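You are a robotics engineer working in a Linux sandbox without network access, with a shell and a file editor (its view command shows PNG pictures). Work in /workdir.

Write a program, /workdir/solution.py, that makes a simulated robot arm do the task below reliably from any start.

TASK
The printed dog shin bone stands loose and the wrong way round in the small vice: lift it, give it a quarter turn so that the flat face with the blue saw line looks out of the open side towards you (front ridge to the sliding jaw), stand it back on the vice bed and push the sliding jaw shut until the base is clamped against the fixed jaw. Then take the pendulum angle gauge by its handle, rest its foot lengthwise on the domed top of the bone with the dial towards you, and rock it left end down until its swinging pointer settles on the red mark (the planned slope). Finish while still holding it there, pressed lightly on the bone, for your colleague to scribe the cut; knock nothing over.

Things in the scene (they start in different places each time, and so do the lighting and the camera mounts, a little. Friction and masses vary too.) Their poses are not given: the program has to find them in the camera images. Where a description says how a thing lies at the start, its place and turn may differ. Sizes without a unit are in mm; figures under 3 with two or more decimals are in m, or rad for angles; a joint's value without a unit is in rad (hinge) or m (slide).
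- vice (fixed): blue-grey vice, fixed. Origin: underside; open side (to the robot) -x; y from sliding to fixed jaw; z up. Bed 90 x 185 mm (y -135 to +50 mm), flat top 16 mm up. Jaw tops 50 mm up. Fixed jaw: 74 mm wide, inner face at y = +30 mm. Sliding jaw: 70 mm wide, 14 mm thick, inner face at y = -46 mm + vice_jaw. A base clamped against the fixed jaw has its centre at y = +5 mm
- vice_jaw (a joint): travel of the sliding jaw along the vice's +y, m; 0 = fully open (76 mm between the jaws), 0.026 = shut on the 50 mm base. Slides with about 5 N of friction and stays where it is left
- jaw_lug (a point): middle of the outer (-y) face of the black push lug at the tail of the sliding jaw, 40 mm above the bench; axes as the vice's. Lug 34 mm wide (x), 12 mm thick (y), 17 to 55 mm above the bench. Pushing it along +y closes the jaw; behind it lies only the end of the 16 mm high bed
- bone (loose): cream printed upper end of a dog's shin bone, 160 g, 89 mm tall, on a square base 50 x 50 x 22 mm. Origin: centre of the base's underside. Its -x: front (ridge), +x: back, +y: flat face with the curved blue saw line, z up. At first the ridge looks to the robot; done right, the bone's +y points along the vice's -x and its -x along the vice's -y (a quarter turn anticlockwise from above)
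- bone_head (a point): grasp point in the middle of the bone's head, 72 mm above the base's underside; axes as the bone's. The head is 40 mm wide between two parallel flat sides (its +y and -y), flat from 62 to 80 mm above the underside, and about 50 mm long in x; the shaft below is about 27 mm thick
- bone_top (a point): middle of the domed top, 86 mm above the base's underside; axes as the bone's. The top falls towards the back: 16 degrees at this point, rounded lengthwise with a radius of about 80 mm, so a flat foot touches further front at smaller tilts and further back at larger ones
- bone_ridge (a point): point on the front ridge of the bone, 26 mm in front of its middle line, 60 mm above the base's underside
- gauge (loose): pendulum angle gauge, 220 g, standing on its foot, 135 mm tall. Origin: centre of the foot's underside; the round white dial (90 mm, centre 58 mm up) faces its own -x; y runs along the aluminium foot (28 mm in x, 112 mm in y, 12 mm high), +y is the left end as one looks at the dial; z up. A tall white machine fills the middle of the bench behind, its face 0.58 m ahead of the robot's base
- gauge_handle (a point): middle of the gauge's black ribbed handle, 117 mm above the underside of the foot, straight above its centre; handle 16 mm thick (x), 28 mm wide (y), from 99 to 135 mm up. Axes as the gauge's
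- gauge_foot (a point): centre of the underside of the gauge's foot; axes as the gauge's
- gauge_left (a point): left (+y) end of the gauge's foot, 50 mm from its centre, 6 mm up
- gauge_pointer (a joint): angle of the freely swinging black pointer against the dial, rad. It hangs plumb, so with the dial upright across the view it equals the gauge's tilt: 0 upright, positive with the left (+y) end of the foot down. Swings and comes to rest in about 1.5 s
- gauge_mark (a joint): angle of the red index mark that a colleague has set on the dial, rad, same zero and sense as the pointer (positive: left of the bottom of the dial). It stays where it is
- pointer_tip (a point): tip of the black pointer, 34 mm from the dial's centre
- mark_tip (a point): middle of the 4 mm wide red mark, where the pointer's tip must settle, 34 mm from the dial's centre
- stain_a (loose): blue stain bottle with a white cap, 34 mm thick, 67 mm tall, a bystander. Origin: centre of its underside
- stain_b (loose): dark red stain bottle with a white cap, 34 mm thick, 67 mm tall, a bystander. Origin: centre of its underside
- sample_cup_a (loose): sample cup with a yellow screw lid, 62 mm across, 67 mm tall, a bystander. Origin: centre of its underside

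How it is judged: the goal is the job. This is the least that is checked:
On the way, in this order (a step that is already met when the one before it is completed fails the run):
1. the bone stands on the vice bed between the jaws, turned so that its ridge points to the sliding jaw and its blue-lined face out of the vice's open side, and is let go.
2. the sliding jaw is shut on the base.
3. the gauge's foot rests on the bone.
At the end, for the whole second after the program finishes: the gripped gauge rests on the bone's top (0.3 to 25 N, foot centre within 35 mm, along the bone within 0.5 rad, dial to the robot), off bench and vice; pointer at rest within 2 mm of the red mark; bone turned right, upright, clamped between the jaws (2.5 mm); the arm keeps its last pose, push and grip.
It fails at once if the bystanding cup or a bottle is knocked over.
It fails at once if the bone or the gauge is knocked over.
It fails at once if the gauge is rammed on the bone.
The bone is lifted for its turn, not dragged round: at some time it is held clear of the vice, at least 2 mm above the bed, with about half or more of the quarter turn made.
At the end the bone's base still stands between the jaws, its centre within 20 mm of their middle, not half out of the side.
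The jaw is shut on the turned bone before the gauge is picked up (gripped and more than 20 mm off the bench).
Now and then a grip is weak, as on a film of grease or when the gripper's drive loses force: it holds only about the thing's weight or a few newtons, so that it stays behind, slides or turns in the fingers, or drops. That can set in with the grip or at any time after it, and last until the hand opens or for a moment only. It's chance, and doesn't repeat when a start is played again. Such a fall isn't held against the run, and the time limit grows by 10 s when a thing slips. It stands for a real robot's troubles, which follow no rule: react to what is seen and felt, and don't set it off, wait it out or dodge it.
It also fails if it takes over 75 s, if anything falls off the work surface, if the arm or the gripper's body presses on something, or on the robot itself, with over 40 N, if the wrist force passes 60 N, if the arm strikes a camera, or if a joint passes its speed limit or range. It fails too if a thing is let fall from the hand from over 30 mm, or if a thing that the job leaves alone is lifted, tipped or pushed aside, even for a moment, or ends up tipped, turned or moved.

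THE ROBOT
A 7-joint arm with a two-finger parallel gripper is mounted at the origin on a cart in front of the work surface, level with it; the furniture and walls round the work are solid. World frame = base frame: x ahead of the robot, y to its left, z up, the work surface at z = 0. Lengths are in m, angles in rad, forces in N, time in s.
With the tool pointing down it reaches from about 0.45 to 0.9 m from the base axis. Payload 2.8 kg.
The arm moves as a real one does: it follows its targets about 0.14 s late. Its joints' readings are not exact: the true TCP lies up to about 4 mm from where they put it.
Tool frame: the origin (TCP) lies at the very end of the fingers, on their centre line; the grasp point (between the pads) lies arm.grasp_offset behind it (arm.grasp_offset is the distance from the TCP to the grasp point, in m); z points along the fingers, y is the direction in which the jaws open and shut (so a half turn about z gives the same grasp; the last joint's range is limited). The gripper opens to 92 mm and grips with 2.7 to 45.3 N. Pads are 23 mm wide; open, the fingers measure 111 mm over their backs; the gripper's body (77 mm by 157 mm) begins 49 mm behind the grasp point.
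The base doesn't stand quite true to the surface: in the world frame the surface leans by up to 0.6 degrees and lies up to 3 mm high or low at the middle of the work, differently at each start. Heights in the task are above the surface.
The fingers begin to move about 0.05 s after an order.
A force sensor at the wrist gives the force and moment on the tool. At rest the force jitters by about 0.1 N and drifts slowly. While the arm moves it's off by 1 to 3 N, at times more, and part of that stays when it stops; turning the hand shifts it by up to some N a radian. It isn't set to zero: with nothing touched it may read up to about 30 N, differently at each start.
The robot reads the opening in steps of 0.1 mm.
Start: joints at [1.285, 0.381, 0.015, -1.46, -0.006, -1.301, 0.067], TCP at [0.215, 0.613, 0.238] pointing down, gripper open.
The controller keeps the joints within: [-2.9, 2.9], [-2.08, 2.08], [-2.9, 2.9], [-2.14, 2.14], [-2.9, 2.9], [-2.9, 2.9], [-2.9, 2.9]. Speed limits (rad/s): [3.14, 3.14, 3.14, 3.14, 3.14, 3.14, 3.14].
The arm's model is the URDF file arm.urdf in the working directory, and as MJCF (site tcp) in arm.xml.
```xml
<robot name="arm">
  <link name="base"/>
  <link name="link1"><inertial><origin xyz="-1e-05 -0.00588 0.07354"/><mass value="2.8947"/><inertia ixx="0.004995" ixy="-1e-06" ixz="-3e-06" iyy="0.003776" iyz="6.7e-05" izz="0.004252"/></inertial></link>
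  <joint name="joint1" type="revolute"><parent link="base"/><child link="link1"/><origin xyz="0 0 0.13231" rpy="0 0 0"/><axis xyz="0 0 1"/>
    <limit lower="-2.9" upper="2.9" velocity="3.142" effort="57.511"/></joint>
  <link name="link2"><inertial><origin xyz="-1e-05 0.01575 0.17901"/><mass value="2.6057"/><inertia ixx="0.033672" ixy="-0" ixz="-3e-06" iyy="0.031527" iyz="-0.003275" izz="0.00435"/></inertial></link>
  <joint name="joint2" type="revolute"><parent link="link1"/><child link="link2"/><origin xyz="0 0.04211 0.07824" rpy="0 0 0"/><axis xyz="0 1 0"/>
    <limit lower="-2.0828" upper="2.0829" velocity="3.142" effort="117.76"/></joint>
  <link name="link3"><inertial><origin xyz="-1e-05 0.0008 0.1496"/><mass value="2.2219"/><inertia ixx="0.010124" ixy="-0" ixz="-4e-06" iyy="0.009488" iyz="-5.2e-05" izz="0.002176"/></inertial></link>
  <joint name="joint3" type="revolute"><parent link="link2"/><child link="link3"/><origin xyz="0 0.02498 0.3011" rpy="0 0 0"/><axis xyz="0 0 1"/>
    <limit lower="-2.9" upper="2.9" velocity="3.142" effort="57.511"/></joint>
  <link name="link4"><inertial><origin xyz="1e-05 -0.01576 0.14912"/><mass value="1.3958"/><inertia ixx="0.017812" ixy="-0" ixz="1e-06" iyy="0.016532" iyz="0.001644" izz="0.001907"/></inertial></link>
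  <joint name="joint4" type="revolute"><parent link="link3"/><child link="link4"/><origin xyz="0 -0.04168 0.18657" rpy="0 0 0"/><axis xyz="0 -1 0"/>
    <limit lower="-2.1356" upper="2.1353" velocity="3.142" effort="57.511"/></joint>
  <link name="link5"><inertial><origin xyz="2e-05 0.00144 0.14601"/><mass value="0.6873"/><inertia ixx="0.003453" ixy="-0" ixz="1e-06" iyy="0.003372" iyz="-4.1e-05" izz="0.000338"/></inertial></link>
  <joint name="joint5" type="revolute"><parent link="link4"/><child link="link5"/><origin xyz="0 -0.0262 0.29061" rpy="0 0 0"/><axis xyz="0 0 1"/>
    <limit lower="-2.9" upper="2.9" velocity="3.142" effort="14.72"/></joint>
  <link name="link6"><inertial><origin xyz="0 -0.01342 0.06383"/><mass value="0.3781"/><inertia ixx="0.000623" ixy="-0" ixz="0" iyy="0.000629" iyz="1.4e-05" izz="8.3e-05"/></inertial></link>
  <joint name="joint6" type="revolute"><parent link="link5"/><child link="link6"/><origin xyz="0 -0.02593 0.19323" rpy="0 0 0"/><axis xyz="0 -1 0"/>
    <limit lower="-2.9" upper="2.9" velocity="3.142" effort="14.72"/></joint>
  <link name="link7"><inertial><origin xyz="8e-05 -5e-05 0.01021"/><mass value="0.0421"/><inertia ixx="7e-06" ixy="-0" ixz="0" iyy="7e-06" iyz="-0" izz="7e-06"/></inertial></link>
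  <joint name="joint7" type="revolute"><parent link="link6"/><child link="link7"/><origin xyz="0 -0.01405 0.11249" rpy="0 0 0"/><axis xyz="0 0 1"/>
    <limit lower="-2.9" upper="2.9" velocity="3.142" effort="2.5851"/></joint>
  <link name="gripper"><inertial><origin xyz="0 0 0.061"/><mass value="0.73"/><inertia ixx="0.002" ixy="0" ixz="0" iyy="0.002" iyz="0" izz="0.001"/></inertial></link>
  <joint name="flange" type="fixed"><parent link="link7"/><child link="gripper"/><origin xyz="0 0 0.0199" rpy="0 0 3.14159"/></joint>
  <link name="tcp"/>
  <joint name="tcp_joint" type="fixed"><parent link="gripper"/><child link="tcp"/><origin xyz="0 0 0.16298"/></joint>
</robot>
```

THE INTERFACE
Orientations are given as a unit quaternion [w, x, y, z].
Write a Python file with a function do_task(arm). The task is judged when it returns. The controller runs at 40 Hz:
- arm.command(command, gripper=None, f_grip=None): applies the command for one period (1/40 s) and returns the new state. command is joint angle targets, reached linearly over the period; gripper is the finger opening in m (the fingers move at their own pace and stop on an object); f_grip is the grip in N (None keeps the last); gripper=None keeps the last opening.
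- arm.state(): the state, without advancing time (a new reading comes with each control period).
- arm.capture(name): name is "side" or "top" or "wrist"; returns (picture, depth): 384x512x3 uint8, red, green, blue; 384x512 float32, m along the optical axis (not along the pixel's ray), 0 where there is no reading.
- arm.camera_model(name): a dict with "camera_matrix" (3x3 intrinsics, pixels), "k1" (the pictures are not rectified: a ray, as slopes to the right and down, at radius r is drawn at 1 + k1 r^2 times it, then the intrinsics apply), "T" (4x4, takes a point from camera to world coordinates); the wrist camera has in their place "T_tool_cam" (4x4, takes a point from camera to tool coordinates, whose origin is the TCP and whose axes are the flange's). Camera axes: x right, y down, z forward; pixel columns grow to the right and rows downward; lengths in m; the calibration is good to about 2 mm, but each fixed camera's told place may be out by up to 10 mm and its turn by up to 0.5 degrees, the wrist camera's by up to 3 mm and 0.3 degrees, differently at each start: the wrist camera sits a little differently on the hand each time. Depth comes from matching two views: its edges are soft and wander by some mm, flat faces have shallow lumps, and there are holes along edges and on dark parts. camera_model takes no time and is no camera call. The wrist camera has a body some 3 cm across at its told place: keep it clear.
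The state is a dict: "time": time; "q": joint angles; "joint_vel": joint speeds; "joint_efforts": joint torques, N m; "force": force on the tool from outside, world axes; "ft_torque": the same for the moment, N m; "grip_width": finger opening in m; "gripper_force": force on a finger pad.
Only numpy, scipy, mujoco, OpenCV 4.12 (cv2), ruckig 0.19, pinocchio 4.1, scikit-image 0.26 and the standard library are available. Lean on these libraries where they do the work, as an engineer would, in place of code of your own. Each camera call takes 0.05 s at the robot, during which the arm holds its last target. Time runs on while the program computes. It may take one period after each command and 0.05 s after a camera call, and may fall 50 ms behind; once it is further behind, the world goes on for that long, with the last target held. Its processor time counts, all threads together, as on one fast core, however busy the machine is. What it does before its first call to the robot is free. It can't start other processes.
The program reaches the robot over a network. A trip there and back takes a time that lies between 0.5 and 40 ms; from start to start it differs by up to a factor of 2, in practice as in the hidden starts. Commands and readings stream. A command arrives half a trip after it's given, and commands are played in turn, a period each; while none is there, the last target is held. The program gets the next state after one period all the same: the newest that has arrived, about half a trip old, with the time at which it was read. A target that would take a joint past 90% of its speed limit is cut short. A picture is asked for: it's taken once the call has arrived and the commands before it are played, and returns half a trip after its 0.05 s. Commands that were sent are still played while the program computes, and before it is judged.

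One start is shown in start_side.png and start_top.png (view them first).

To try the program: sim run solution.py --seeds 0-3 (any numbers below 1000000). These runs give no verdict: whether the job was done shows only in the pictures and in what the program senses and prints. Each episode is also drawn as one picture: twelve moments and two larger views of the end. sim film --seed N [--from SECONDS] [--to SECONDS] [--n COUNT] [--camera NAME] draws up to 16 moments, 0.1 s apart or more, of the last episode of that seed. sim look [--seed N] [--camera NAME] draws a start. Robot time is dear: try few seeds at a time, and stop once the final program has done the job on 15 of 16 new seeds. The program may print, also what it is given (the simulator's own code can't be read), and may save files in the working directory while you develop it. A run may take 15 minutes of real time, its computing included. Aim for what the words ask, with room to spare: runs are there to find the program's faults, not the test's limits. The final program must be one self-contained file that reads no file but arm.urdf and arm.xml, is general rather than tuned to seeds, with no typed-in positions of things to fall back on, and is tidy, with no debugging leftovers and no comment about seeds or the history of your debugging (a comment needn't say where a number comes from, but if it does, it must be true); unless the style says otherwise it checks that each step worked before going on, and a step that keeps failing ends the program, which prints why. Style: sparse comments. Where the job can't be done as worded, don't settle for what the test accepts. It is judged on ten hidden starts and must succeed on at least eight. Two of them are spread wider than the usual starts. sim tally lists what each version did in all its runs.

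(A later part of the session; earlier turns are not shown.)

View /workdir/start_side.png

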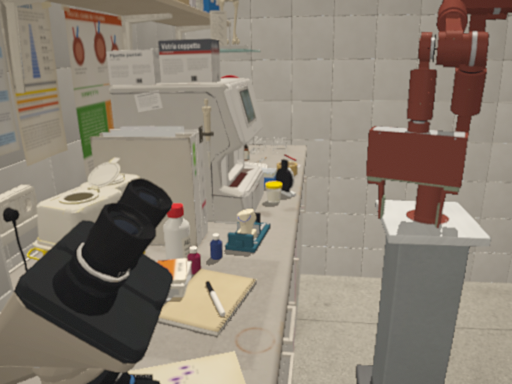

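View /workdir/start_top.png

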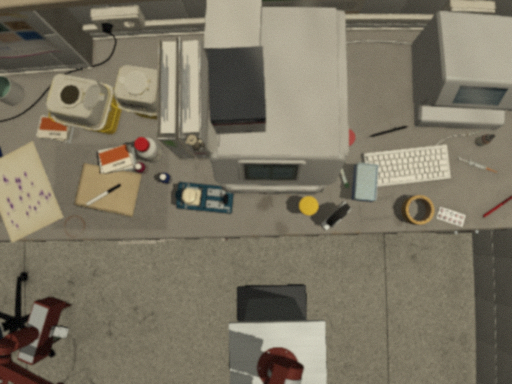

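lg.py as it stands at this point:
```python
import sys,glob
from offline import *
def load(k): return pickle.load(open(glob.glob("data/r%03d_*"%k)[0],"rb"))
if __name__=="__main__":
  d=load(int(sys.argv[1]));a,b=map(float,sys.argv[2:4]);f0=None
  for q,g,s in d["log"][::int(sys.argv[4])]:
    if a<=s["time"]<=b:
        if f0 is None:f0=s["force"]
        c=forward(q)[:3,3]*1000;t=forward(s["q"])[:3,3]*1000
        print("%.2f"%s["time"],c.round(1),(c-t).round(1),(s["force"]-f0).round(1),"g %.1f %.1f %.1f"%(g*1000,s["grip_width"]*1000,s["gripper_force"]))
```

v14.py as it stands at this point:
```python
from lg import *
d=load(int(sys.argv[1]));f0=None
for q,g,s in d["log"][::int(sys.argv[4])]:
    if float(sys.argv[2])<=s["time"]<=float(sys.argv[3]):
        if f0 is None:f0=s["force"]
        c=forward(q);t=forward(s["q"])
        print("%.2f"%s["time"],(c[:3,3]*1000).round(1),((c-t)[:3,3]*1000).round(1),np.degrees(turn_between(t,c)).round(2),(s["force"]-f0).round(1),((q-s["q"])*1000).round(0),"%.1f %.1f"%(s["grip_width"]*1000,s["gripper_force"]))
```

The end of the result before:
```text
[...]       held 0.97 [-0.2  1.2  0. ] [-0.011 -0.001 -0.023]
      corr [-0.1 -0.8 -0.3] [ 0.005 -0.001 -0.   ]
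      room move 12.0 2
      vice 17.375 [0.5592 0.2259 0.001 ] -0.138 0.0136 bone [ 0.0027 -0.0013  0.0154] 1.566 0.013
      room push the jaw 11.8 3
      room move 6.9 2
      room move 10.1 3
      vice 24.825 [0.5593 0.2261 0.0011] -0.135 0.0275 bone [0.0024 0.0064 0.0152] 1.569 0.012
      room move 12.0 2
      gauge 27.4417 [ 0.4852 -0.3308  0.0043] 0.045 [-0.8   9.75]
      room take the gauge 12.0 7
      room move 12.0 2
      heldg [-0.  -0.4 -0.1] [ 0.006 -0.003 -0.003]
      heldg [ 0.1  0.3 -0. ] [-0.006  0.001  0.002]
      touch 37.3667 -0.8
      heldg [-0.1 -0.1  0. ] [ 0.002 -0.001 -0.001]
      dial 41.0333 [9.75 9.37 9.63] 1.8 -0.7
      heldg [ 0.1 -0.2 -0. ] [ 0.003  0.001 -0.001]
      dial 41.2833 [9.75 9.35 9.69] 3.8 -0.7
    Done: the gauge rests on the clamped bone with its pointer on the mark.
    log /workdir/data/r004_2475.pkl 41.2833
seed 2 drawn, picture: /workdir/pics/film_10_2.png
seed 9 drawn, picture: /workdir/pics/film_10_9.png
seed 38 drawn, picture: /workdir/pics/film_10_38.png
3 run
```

```bash
cd /workdir; cat > v16.py <<'E'
from lg import *
d=load(3);cams={n:Camera(A(d["m"]),n) for n in d["m"]}
W=[(c,s) for n,c,s in d["shots"] if n=="wrist"]
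R=Robot.__new__(Robot);R.cameras=cams;R.state=W[0][1];R.centre_camera(W[0][0][1])
V=[View(cams["wrist"],*c,forward(s["q"]),s["grip_width"]) for c,s in W]
top=View(cams["top"],*d["shots"][0][1]);print(spot_vice(top),spot_vice(V[1]))
v=V[1];h,c=v.against_bench();r,g,b=c.T;teal=(r<.7*g)&(g>.65*b)&(g<1.1*b)&(h<.06);print(np.median(v.points[v.points[:,2]<.025,2]))
im=v.picture[...,::-1].copy()
for u in v.pixels(v.points[teal]).astype(int): im[u[1],u[0]]=(0,0,255)
cv2.imwrite("m.png",cv2.resize(np.hstack([v.picture[...,::-1],im]),None,fx=1.8,fy=1.8))
f=S.fit
def ff(*a,**k): r=f(*a,**k);print(r);return r
S.fit=ff
fit_vice(v,spot_vice(v),.008)
E
python v16.py; python v14.py 4 37 42 4; python lg.py 5 6 17 6
```

View /workdir/m.png

View /workdir/pics/film_10_2.png

```text
[[ 1.   -0.01  0.    0.53]
 [ 0.01  1.    0.    0.3 ]
 [ 0.    0.    1.    0.  ]
 [ 0.    0.    0.    1.  ]] [[ 0.513  0.858  0.     0.529]
 [-0.858  0.513  0.     0.37 ]
 [ 0.     0.     1.     0.   ]
 [ 0.     0.     0.     1.   ]]
0.0013575829702179854
(array([[ 0.292,  0.956,  0.   ,  0.603],
       [-0.956,  0.292,  0.   ,  0.349],
       [ 0.   ,  0.   ,  1.   , -0.   ],
       [ 0.   ,  0.   ,  0.   ,  1.   ]]), array([-57.107]), np.float64(0.6903553299492385))
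37.09 [564.4 223.4 215.6] [ 0.   0.1 -1.3] [ 0.01 -0.   -0.  ] [0. 0. 0.] [-1.  0.  2. -2.  0. -3.  0.] 27.8 40.0
37.19 [564.4 223.4 214.7] [-0.   0.1 -1.3] [ 0.01 -0.   -0.  ] [ 0.   0.  -0.1] [-1.  0.  2. -2.  0. -3.  0.] 27.8 40.0
37.29 [564.4 223.4 213.8] [-0.   0.  -1.3] [ 0.01  0.   -0.01] [-0.  -0.1  0.7] [-1.  0.  2. -2.  0. -3.  0.] 27.8 40.0
37.39 [564.4 223.4 214. ] [-0.4  0.  -0.9] [-0.    0.06 -0.01] [-0.8 -0.2  3.6] [-0.  0.  1. -1.  0. -1.  0.] 27.8 40.0
37.49 [564.4 223.4 214. ] [-0.6  0.  -1. ] [-0.01  0.09 -0.  ] [-1.  -0.3  4.3] [-0.  0.  1. -1. -0. -0.  0.] 27.8 40.0
37.59 [564.4 223.4 213.9] [-0.6  0.  -1. ] [-0.02  0.09 -0.01] [-1.1 -0.4  5.3] [-0.  0.  1. -1. -0. -0.  0.] 27.8 40.0
37.69 [564.4 223.4 213.9] [-0.6  0.  -1. ] [-0.02  0.1  -0.01] [-1.1 -0.4  6. ] [-0.  0.  1. -1. -0.  0.  0.] 27.8 40.0
37.79 [564.4 223.4 213.9] [-0.6  0.1 -0.9] [-0.06  0.1   0.  ] [-1.2 -0.1  6.9] [ 0.  1.  0. -1. -0.  1.  0.] 27.8 40.0
37.89 [564.4 223.8 213.9] [-0.6  0.5 -0.9] [-0.25  0.13  0.01] [-1.2 -0.4  7.6] [ 3.  4. -2.  1. -0.  3.  1.] 27.8 40.0
37.99 [564.5 224.5 214. ] [-0.7  1.  -0.6] [-0.54  0.18  0.04] [-1.7 -0.4 12.7] [ 6.  9. -7.  4. -1.  7.  2.] 27.8 40.0
38.09 [564.7 225.5 214.3] [-0.6  1.6 -0.3] [-0.83  0.2   0.07] [-1.6 -0.1 12.1] [  9.  14. -11.   7.  -1.  10.   2.] 27.8 40.0
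38.19 [564.8 226.8 214.5] [-0.5  2.1 -0. ] [-1.07  0.21  0.07] [-1.4 -0.1 11.3] [ 12.  18. -14.   9.  -1.  13.   3.] 27.8 40.0
38.29 [565.  228.3 214.6] [-0.3  2.4  0.2] [-1.24  0.22  0.07] [-0.6  0.3 10.3] [ 13.  21. -16.  11.  -1.  15.   3.] 27.8 40.0
38.39 [565.3 229.8 214.7] [-0.3  2.5  0.3] [-1.29  0.21  0.06] [-0.6 -0.   9.8] [ 13.  22. -17.  12.  -1.  16.   3.] 27.8 40.0
38.49 [565.5 231.3 214.6] [-0.2  2.5  0.4] [-1.3   0.2   0.05] [-0.6  0.   9.5] [ 12.  22. -16.  12.  -1.  16.   3.] 27.8 40.0
38.59 [565.7 232.8 214.6] [-0.2  2.5  0.6] [-1.3   0.19  0.05] [-0.3  0.1  8.9] [ 12.  22. -16.  12.  -1.  16.   3.] 27.8 40.0
38.69 [565.9 234.4 214.5] [-0.1  2.5  0.7] [-1.29  0.18  0.05] [-0.1  0.2  8.6] [ 11.  22. -16.  13.  -1.  16.   3.] 27.8 40.0
38.79 [566.1 235.9 214.3] [-0.1  2.5  0.7] [-1.29  0.18  0.04] [-0.2  0.5  8.5] [ 11.  22. -15.  13.  -1.  16.   3.] 27.8 40.0
38.89 [566.3 237.4 214.2] [-0.1  2.5  0.9] [-1.29  0.17  0.04] [-0.1  0.   8.2] [ 10.  22. -15.  13.  -1.  16.   3.] 27.8 40.0
38.99 [566.5 238.9 214. ] [-0.1  2.4  1. ] [-1.26  0.16  0.04] [0.2 0.7 7.9] [  9.  21. -15.  13.  -1.  16.   3.] 27.8 40.0
39.09 [566.7 240.1 213.9] [-0.1  2.2  1.1] [-1.13  0.14  0.03] [0.2 0.4 7.8] [  8.  19. -13.  12.  -1.  15.   2.] 27.8 40.0
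39.19 [566.8 241.1 213.8] [-0.1  1.8  1.3] [-0.92  0.11  0.02] [0.1 0.3 7.6] [  7.  15. -11.  10.  -1.  13.   2.] 27.8 40.0
39.29 [566.9 241.7 213.8] [-0.1  1.3  1.4] [-0.67  0.07  0.03] [0.3 0.2 6.4] [ 5. 11. -9.  8. -1. 10.  1.] 27.8 40.0
39.39 [566.9 241.9 213.7] [-0.1  0.8  1.5] [-0.39  0.04  0.03] [0.5 0.1 4.9] [ 3.  6. -6.  5. -1.  7.  1.] 27.8 40.0
39.49 [566.9 242.  213.7] [-0.   0.4  1.5] [-0.17 -0.    0.04] [0.4 0.1 3.4] [ 2.  2. -3.  3. -1.  4.  0.] 27.8 40.0
39.59 [566.9 241.9 213.5] [ 1.1 -0.1  1.4] [-0.08 -0.22  0.06] [-0.4  0.4  3.4] [ 1.  0. -2.  2. -1. -1. -0.] 27.8 40.0
39.69 [566.9 241.9 213.4] [ 1.2 -0.2  1.3] [-0.05 -0.22  0.06] [0.2 0.4 2.2] [ 0. -0. -1.  1. -1. -2. -0.] 27.8 40.0
39.79 [566.9 241.9 213.2] [ 1.2 -0.1  1.1] [-0.07 -0.17  0.26] [0.2 0.1 1.3] [ 0. -0. -1.  1. -1. -2. -4.] 27.8 40.0
39.89 [566.9 241.9 213. ] [ 1.1 -0.2  0.8] [-0.05 -0.16  0.22] [-0.2  0.3  1.1] [-0. -0. -1.  1. -0. -2. -3.] 27.8 40.0
39.99 [566.9 241.8 212.7] [ 0.9 -0.2  0.5] [-0.02 -0.13  0.14] [-0.3  0.2  0.6] [-0. -0. -0.  0. -0. -2. -2.] 27.8 40.0
40.09 [566.9 241.8 212.4] [ 0.6 -0.2  0.2] [-0.   -0.09  0.08] [-0.1  0.1  0.2] [-0. -0.  0. -0. -0. -2. -1.] 27.8 40.0
40.19 [566.9 241.7 212. ] [ 0.3 -0.2 -0.2] [ 0.01 -0.04  0.04] [-0.2 -0.1 -0.1] [-1. -0.  1. -1.  0. -2. -1.] 27.8 40.0
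40.29 [566.9 241.6 211.7] [ 0.1 -0.3 -0.6] [0.01 0.01 0.02] [-0.2 -0.2 -0.1] [-1. -0.  1. -1.  0. -1. -1.] 27.8 40.0
40.39 [566.9 241.6 211.3] [-0.2 -0.4 -1. ] [ 0.01  0.05 -0.  ] [-0.3 -0.  -0.2] [-1. -0.  2. -2.  0. -1. -0.] 27.8 40.0
40.49 [566.9 241.6 211.3] [-0.4 -0.4 -1.1] [ 0.01  0.09 -0.02] [-0.1  0.  -0.2] [-1. -0.  2. -2.  0. -1. -0.] 27.8 40.0
40.59 [566.9 241.6 211.3] [-0.5 -0.4 -1.1] [ 0.02  0.11 -0.03] [-0.2  0.  -0.3] [-1. -0.  2. -2.  0. -0. -0.] 27.8 40.0
40.69 [566.9 241.6 211.3] [-0.5 -0.4 -1.1] [ 0.01  0.12 -0.04] [-0.2  0.  -0.3] [-1. -0.  2. -2.  0. -0. -0.] 27.8 40.0
40.79 [566.9 241.6 211.3] [-0.5 -0.3 -1. ] [ 0.02  0.11 -0.03] [-0.2 -0.1 -0. ] [-1. -0.  2. -1.  0. -0. -0.] 27.8 40.0
41.01 [566.9 241.6 211.3] [-0.5 -0.2 -0.9] [ 0.01  0.1  -0.02] [-0.2  0.3  1.8] [-1. -0.  1. -1. -0.  0.  0.] 27.8 40.0
41.23 [566.9 241.6 211.3] [-0.5 -0.2 -0.8] [ 0.03  0.08 -0.13] [-0.2  0.6  3.8] [-0. -0.  1. -1. -0.  0.  2.] 27.8 40.0
6.38 [490.9 182.2 147.9] [ 0.8  0.1 -2. ] [0. 0. 0.] g 75.0 84.5 0.0
6.53 [497.1 182.9 134.3] [  5.2   0.1 -11.9] [ 0.6 -0.3  0.2] g 75.0 75.4 0.0
6.68 [502.5 183.5 122.4] [  4.9   0.1 -11.3] [ 0.2  0.2 -0.9] g 75.0 75.0 0.0
6.83 [503.  183.6 121.3] [-1.3  2.9 -2.3] [ 0.7 -0.2 -0.2] g 75.0 75.0 0.0
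6.98 [505.6 183.  118.9] [ 1.8  1.1 -2.4] [ 0.4 -0.1  0.1] g 75.0 75.0 0.0
7.13 [513.8 181.1 111.4] [ 8.5 -3.4 -6.9] [-0.2  1.1  0.3] g 75.0 75.0 0.0
7.28 [526.3 178.3  99.9] [ 12.2  -4.1 -10.7] [-0.1 -0.2  0.6] g 75.0 75.0 0.0
7.43 [539.1 175.3  88.2] [ 12.8  -3.8 -11.3] [ 0.1 -0.4  0.1] g 75.0 75.0 0.0
7.58 [548.3 173.3  79.7] [ 9.7 -2.7 -8.4] [ 0.6 -0.1  0.2] g 75.0 75.0 0.0
7.73 [551.7 172.5  76.6] [ 3.6  0.9 -3.5] [ 0.2 -0.2 -0.6] g 75.0 75.0 0.0
7.88 [551.9 172.5  76.5] [-0.6  1.3 -0.6] [ 0.1 -0.3 -0.3] g 75.0 75.0 0.0
8.03 [551.9 172.5  76.5] [ 0.2  0.4 -0.2] [0.2 0.  0. ] g 72.0 75.0 0.0
8.18 [551.9 172.5  76.5] [ 0.8 -0.7 -0.1] [ 0.2 -0.2 -0. ] g 63.0 69.0 0.0
8.33 [551.9 172.5  76.5] [ 0.8 -1.7 -0.1] [ 0.2 -0.3 -0.2] g 54.0 60.1 0.0
8.48 [551.9 172.5  76.5] [ 0.5 -1.2 -0. ] [ 0.4 -0.1 -0.2] g 45.0 51.1 0.0
8.63 [551.9 172.5  76.5] [ 0.3 -0.5  0. ] [-0.2 -1.  -0.2] g 0.0 42.1 0.3
8.78 [551.9 172.5  76.5] [ 0.1 -0.3  0. ] [ 0.2 -0.1 -0. ] g 0.0 39.8 40.0
8.93 [551.9 172.5  76.5] [ 0.  -0.2  0. ] [ 0.3  0.2 -0. ] g 0.0 39.8 40.0
9.08 [551.9 172.4  79.1] [ 0.  -0.2  2.6] [ 0.2  0.3 -0.1] g 0.0 39.8 40.0
9.23 [551.9 172.4  83.2] [ 0.8 -0.2  5.5] [-0.   0.1 -2.1] g 0.0 39.8 40.0
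9.38 [551.9 172.4  83.5] [0.4 0.3 2.9] [ 0.1 -0.1 -1.8] g 0.0 39.8 40.0
9.53 [551.9 172.4  83.5] [0.3 0.3 1.5] [ 0.2 -0.2 -1.8] g 0.0 39.8 40.0
9.76 [551.  172.6  84. ] [-0.8  0.2  1. ] [ 0.1 -0.1 -1.9] g 0.0 39.8 40.0
9.91 [543.6 174.   88.6] [-7.9  1.3  3.3] [ 0.4 -0.1 -2.1] g 0.0 39.8 40.0
10.06 [528.5 176.9  97.9] [-16.7   4.3   7.4] [ 0.7 -0.2 -1.5] g 0.0 39.8 40.0
10.21 [510.5 180.3 109. ] [-18.7   3.8   9.6] [ 0.2 -0.2 -2. ] g 0.0 39.8 40.0
10.36 [497.8 182.8 116.8] [-12.7   1.7   6.8] [-0.5 -0.6 -1.4] g 0.0 39.8 40.0
10.51 [493.1 183.7 119.7] [-5.  -1.3  2.4] [-0.   0.2 -1.6] g 0.0 39.8 40.0
10.66 [492.9 183.7 119.8] [-0.7 -1.2  0. ] [ 0.4  0.2 -2.1] g 0.0 39.8 40.0
10.88 [492.9 183.7 119.8] [-0.  -0.2 -0.1] [ 0.2 -0.1 -1.9] g 0.0 39.8 40.0
11.03 [492.6 183.8 119.8] [-0.2 -0.   0. ] [ 0.3 -0.1 -1.7] g 0.0 39.8 40.0
11.18 [491.8 184.  119.8] [-0.5  0.3  0. ] [ 0.2  0.2 -1.9] g 0.0 39.8 40.0
11.32 [490.8 184.2 119.8] [-0.7  0.5  0. ] [-0.3 -0.2 -2.2] g 0.0 39.8 40.0
11.47 [489.8 184.5 119.8] [-0.8  0.5  0. ] [ 0.   0.1 -1.7] g 0.0 39.8 40.0
11.62 [488.8 184.7 119.8] [-0.8  0.5  0. ] [ 0.5  0.1 -2.4] g 0.0 39.8 40.0
11.78 [487.8 185.  119.8] [-0.8  0.5  0. ] [ 0.1  0.  -1.7] g 0.0 39.8 40.0
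11.93 [486.9 185.2 119.8] [-0.7  0.5  0. ] [-0.  -0.1 -1.7] g 0.0 39.8 40.0
12.07 [486.3 185.3 119.8] [-0.4  0.4  0. ] [ 0.   0.1 -2.1] g 0.0 39.8 40.0
12.22 [486.2 185.4 119.8] [-0.1  0.3 -0. ] [ 0.4 -0.5 -1.9] g 0.0 39.8 40.0
12.38 [486.2 185.4 119.8] [0.  0.2 0. ] [-0.  -0.1 -1.9] g 0.0 39.8 40.0
12.60 [486.1 185.2 119.8] [ 0.  -0.1 -0. ] [-0.2 -0.4 -2. ] g 0.0 39.8 40.0
12.75 [486.  184.6 119.7] [-0.  -0.5 -0.2] [ 0.  -0.2 -1.9] g 0.0 39.8 40.0
12.90 [487.1 184.4 118.9] [ 1.1 -0.3 -1.1] [-0.3 -0.1 -1.9] g 0.0 39.8 40.0
13.05 [493.1 183.3 115. ] [ 6.1 -0.5 -3.9] [-0.1  0.1 -1.7] g 0.0 39.8 40.0
13.20 [504.2 181.2 107.7] [11.3 -1.5 -7. ] [-0.3 -0.3 -1.9] g 0.0 39.8 40.0
13.35 [516.5 178.8  99.5] [12.2 -2.  -8. ] [-0.1 -0.1 -2.5] g 0.0 39.8 40.0
13.50 [528.9 176.5  91.3] [12.3 -1.8 -8. ] [-0.1 -0.2 -1.9] g 0.0 39.8 40.0
13.65 [539.2 174.5  84.5] [10.4 -1.4 -6.8] [ 0.1 -0.3 -1.6] g 0.0 39.8 40.0
13.80 [544.3 173.5  81.1] [ 4.3  0.2 -3.6] [-0.2 -0.3 -2. ] g 0.0 39.8 40.0
13.95 [545.  173.4  80.7] [ 0.   2.  -0.8] [-0.1 -0.1 -2. ] g 0.0 39.8 40.0
14.10 [545.  173.4  80.7] [-0.6  0.9 -0.1] [-0.  -0.2 -1.9] g 0.0 39.8 40.0
14.25 [545.  173.4  79.2] [-0.3 -0.3 -1.4] [-0.1 -0.2 -1.9] g 0.0 39.8 40.0
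14.40 [545.  173.4  77.4] [ 0.5 -2.5 -2.2] [-0.   0.3 -1.8] g 0.0 39.8 40.0
14.55 [545.  173.4  75.6] [-0.5 -1.9 -2.8] [-0.3 -0.  -2. ] g 0.0 39.8 40.0
14.70 [545.  173.4  73.8] [-1.5 -0.8 -2.8] [-0.3 -0.   1.4] g 0.0 39.8 40.0
14.85 [545.  173.4  76.6] [-1.5 -0.5  0.1] [0.  0.5 0.8] g 47.3 40.0 1.0
15.00 [545.  173.4  76.6] [ 0.1 -0.2  0.8] [-0.3 -0.1  0. ] g 62.3 52.1 0.0
15.15 [545.  173.4  76.6] [ 1.  -0.2  0.7] [-0.4  0.   0. ] g 70.0 66.6 0.0
15.30 [545.1 174.2  77.3] [0.9 0.9 1.1] [-0.3 -0.  -0.2] g 70.0 69.9 0.0
15.45 [546.4 180.8  82.9] [2.4 7.  6.1] [-0.2 -0.4 -0.2] g 70.0 70.0 0.0
15.60 [548.9 194.3  94.3] [ 2.2 15.3 11. ] [-0.5 -0.8 -0.1] g 70.0 70.0 0.0
15.75 [551.9 209.9 107.5] [ 2.1 15.8 12.5] [-0.3  0.2  0.1] g 70.0 70.0 0.0
15.90 [553.9 220.1 116.1] [2.  9.  8.7] [0.3 0.3 0.1] g 70.0 70.0 0.0
16.05 [554.5 223.2 118.8] [2.3 1.5 3.2] [-0.3 -0.   0.1] g 70.0 70.0 0.0
16.33 [553.5 223.3 119.3] [-0.4 -0.4  0.7] [-0.1 -0.1 -0.1] g 92.0 72.9 0.0
16.48 [540.6 223.3 126. ] [-13.5   0.9   6.3] [ 0.  -0.  -0.3] g 92.0 90.4 0.0
16.63 [516.  223.3 138.8] [-25.    1.8  12. ] [-0.2  0.1 -0.5] g 92.0 91.5 0.0
16.78 [497.9 223.3 148.2] [-20.2   0.7   9.2] [-0.8 -0.8 -0.3] g 92.0 91.6 0.0
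16.93 [494.5 223.3 150. ] [-5.3 -1.7  2.5] [-0.8 -0.6  0.4] g 92.0 91.6 0.0
Traceback (most recent call last):
  File "/workdir/v16.py", line 14, in <module>
    fit_vice(v,spot_vice(v),.008)
    ~~~~~~~~^^^^^^^^^^^^^^^^^^^^^
  File "/workdir/solution.py", line 318, in fit_vice
    raise Failure("cannot make out the vice")
solution.Failure: cannot make out the vice
```

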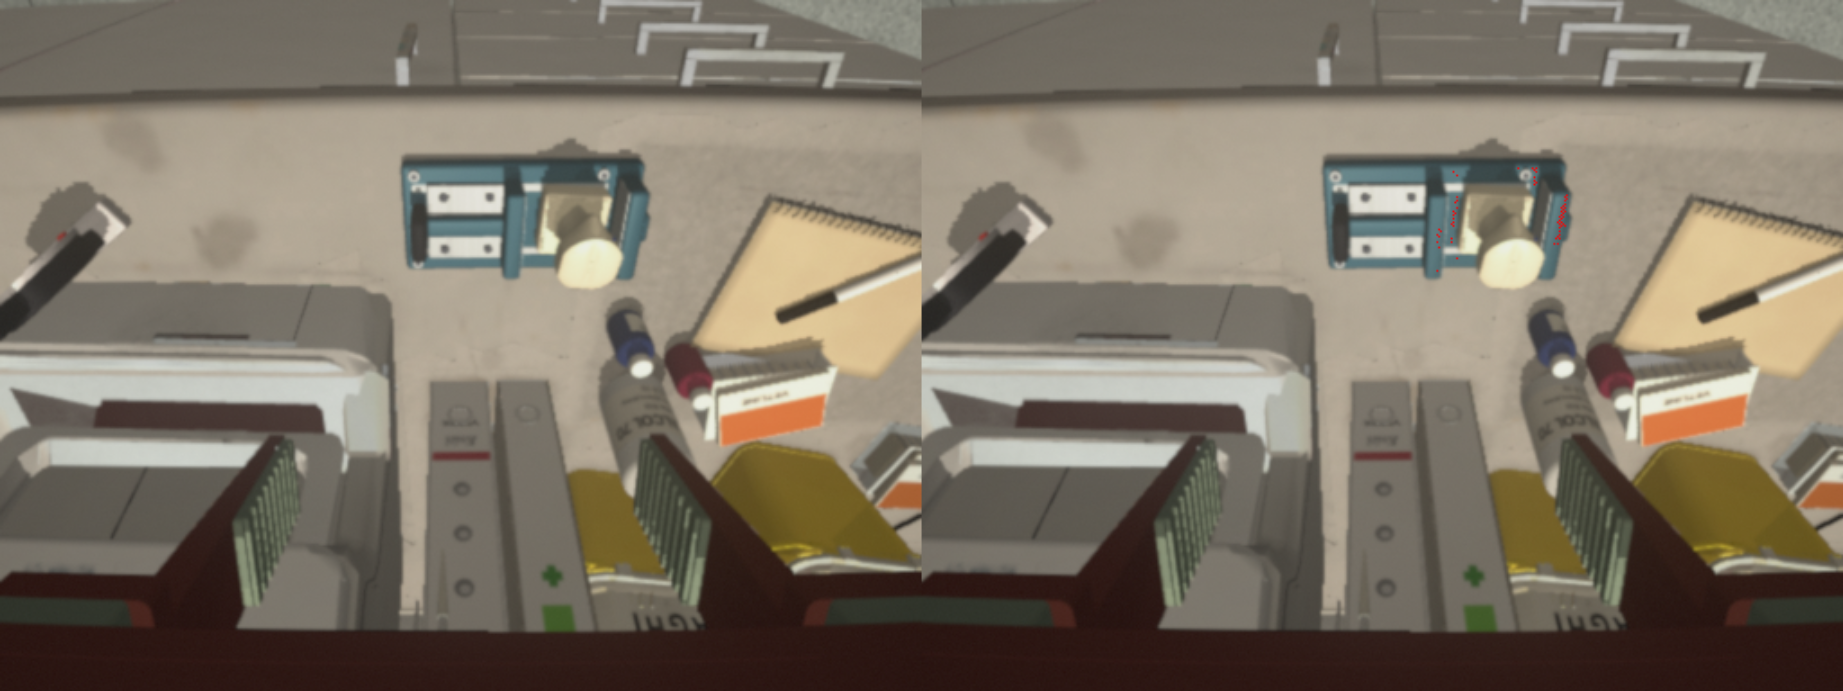

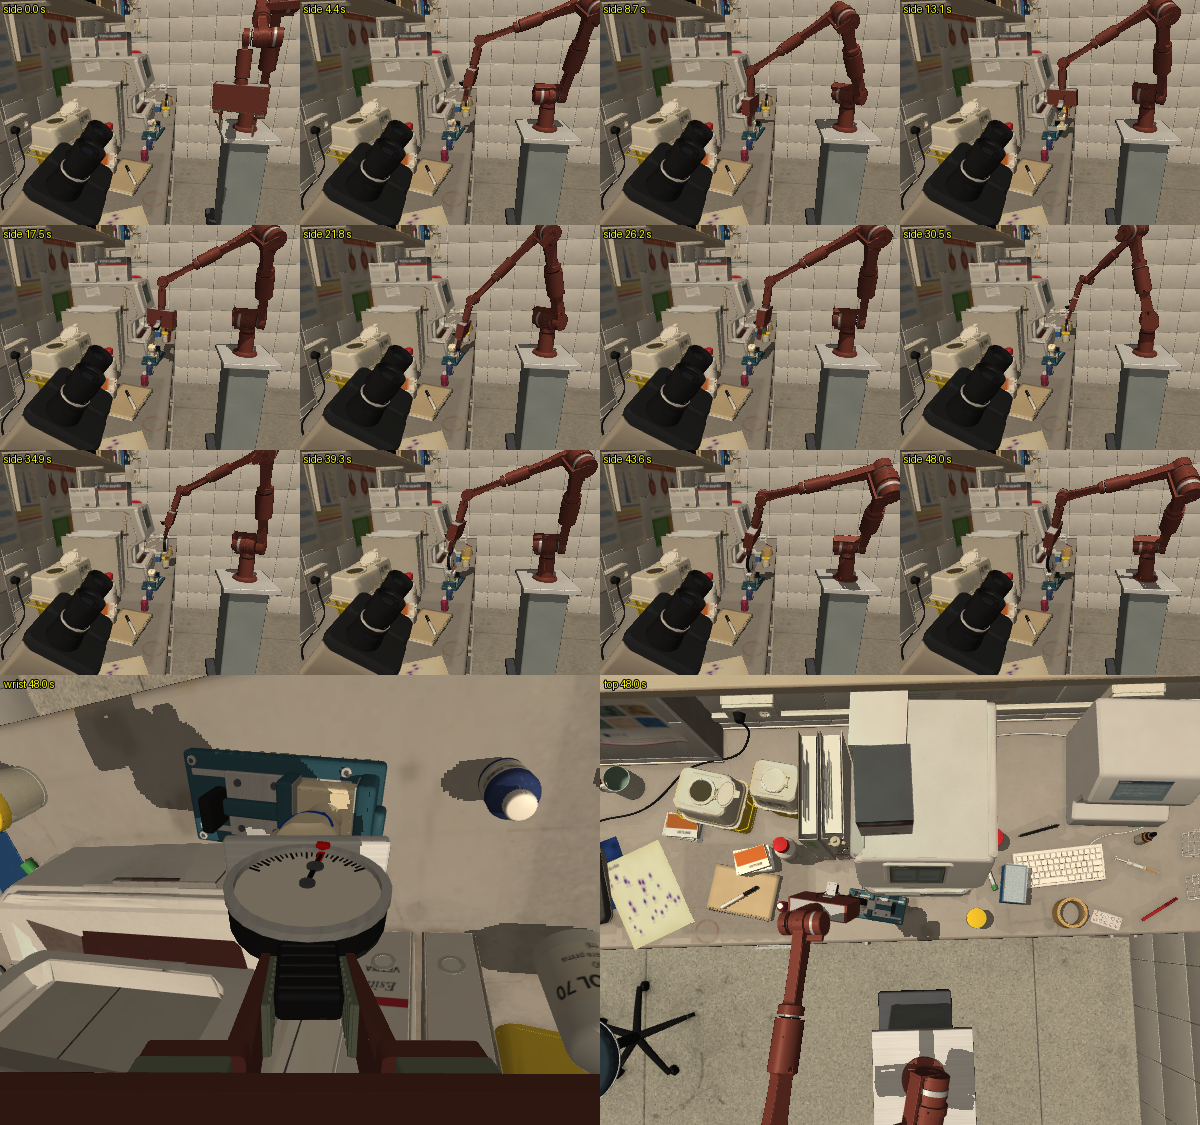

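```bash
cd /workdir; cat > v17.py <<'E'
import cv2,numpy as np
np.set_printoptions(precision=2,suppress=True,linewidth=200)
out=[]
for s in range(48):
    im=cv2.imread(f"tops/{s}.png")[165:250,140:400,::-1].astype(float)
    b=np.median(im[25:55].reshape(-1,3),0);c=im/b;r,g,bl=c.transpose(2,0,1)
    t=(r<.8*bl)&(r<.88*g)&(g>.7*bl)
    n,l,st,_=cv2.connectedComponentsWithStats(t.astype(np.uint8));k=1+st[1:,4].argmax();m=l==k
    blk=np.sort(cv2.blur(c.max(2)[20:,110:],(2,2)).ravel())[[20,80]]
    print(s,b,m.sum(),np.median((r/bl)[m]).round(2),np.median((r/g)[m]).round(2),np.median((g/bl)[m]).round(2),blk)
    o=im[...,::-1].astype(np.uint8).copy();o[t]=(0,0,255);o[c.max(2)<.5]//=1;o[(c.max(2)<.5)&~t]=(0,255,0);out.append(o)
cv2.imwrite("m.png",np.vstack([np.hstack(out[i:i+6]) for i in range(0,48,6)]))
E
python v17.py
```

View /workdir/m.png

```text
0 [135. 128. 108.] 829 0.59 0.71 0.83 [0.15 0.22]
1 [133. 122.  98.] 870 0.56 0.68 0.83 [0.14 0.26]
2 [140. 131. 109.] 761 0.6 0.72 0.83 [0.15 0.27]
3 [135. 127. 111.] 792 0.61 0.72 0.85 [0.15 0.21]
4 [158. 153. 131.] 835 0.59 0.71 0.84 [0.15 0.27]
5 [160. 148. 122.] 993 0.61 0.73 0.84 [0.16 0.29]
6 [135. 128. 113.] 888 0.64 0.75 0.85 [0.28 0.38]
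7 [129. 122. 104.] 870 0.57 0.69 0.83 [0.13 0.25]
8 [170. 155. 124.] 2484 0.74 0.86 0.86 [0.14 0.31]
9 [148. 139. 118.] 860 0.59 0.69 0.85 [0.15 0.31]
10 [139. 128. 107.] 803 0.63 0.74 0.85 [0.21 0.36]
11 [124. 117.  99.] 841 0.55 0.68 0.82 [0.17 0.25]
12 [144. 138. 120.] 851 0.61 0.72 0.85 [0.14 0.32]
13 [131. 125. 107.] 664 0.63 0.74 0.86 [0.28 0.37]
14 [139. 129. 109.] 830 0.56 0.67 0.83 [0.15 0.32]
15 [162. 154. 131.] 835 0.65 0.76 0.85 [0.26 0.32]
16 [157. 149. 126.] 817 0.57 0.68 0.84 [0.14 0.27]
17 [125. 112.  89.] 850 0.62 0.73 0.85 [0.28 0.36]
18 [128. 119.  99.] 835 0.59 0.7 0.84 [0.13 0.21]
19 [129. 121. 102.] 770 0.63 0.74 0.85 [0.16 0.33]
20 [110. 104.  87.] 792 0.54 0.68 0.81 [0.39 0.48]
21 [136. 129. 112.] 811 0.62 0.74 0.85 [0.22 0.32]
22 [156.  149.5 126. ] 816 0.6 0.72 0.83 [0.11 0.19]
23 [104.  94.  74.] 831 0.53 0.67 0.79 [0.2  0.38]
24 [152. 144. 125.] 909 0.58 0.7 0.83 [0.18 0.3 ]
25 [134. 124. 104.] 758 0.62 0.74 0.84 [0.31 0.4 ]
26 [133. 128. 113.] 813 0.6 0.72 0.85 [0.25 0.37]
27 [128. 121. 102.] 872 0.58 0.7 0.83 [0.14 0.29]
28 [141. 136. 123.] 775 0.57 0.68 0.84 [0.12 0.24]
29 [133. 123. 101.] 839 0.58 0.71 0.82 [0.13 0.27]
30 [118. 112.  98.] 770 0.62 0.74 0.84 [0.1  0.29]
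31 [150. 143. 118.] 904 0.61 0.73 0.84 [0.11 0.23]
32 [141. 138. 124.] 753 0.56 0.67 0.84 [0.09 0.16]
33 [144. 141. 127.] 812 0.54 0.66 0.82 [0.11 0.25]
34 [150. 138. 113.] 862 0.64 0.75 0.86 [0.3  0.38]
35 [139. 131. 110.] 758 0.66 0.75 0.87 [0.31 0.36]
36 [149. 139. 114.] 841 0.62 0.73 0.85 [0.23 0.31]
37 [137. 131. 111.] 860 0.58 0.7 0.84 [0.13 0.23]
38 [134. 128. 110.] 739 0.61 0.72 0.85 [0.24 0.3 ]
39 [158. 147. 126.] 939 0.6 0.71 0.84 [0.15 0.29]
40 [138. 132. 114.] 788 0.63 0.74 0.86 [0.24 0.36]
41 [129. 120. 103.] 754 0.6 0.71 0.85 [0.34 0.44]
42 [136. 131. 115.] 804 0.64 0.74 0.86 [0.28 0.36]
43 [156. 140. 113.] 2589 0.79 0.85 0.92 [0.09 0.17]
44 [122. 112.  94.] 820 0.59 0.7 0.84 [0.14 0.25]
45 [117. 110.  90.] 845 0.54 0.67 0.81 [0.14 0.24]
46 [140. 130. 108.] 817 0.56 0.68 0.83 [0.15 0.29]
47 [127. 121. 108.] 861 0.59 0.7 0.85 [0.13 0.29]
/workdir/v17.py:10: RuntimeWarning: invalid value encountered in divide
  print(s,b,m.sum(),np.median((r/bl)[m]).round(2),np.median((r/g)[m]).round(2),np.median((g/bl)[m]).round(2),blk)
/workdir/v17.py:10: RuntimeWarning: divide by zero encountered in divide
  print(s,b,m.sum(),np.median((r/bl)[m]).round(2),np.median((r/g)[m]).round(2),np.median((g/bl)[m]).round(2),blk)
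```

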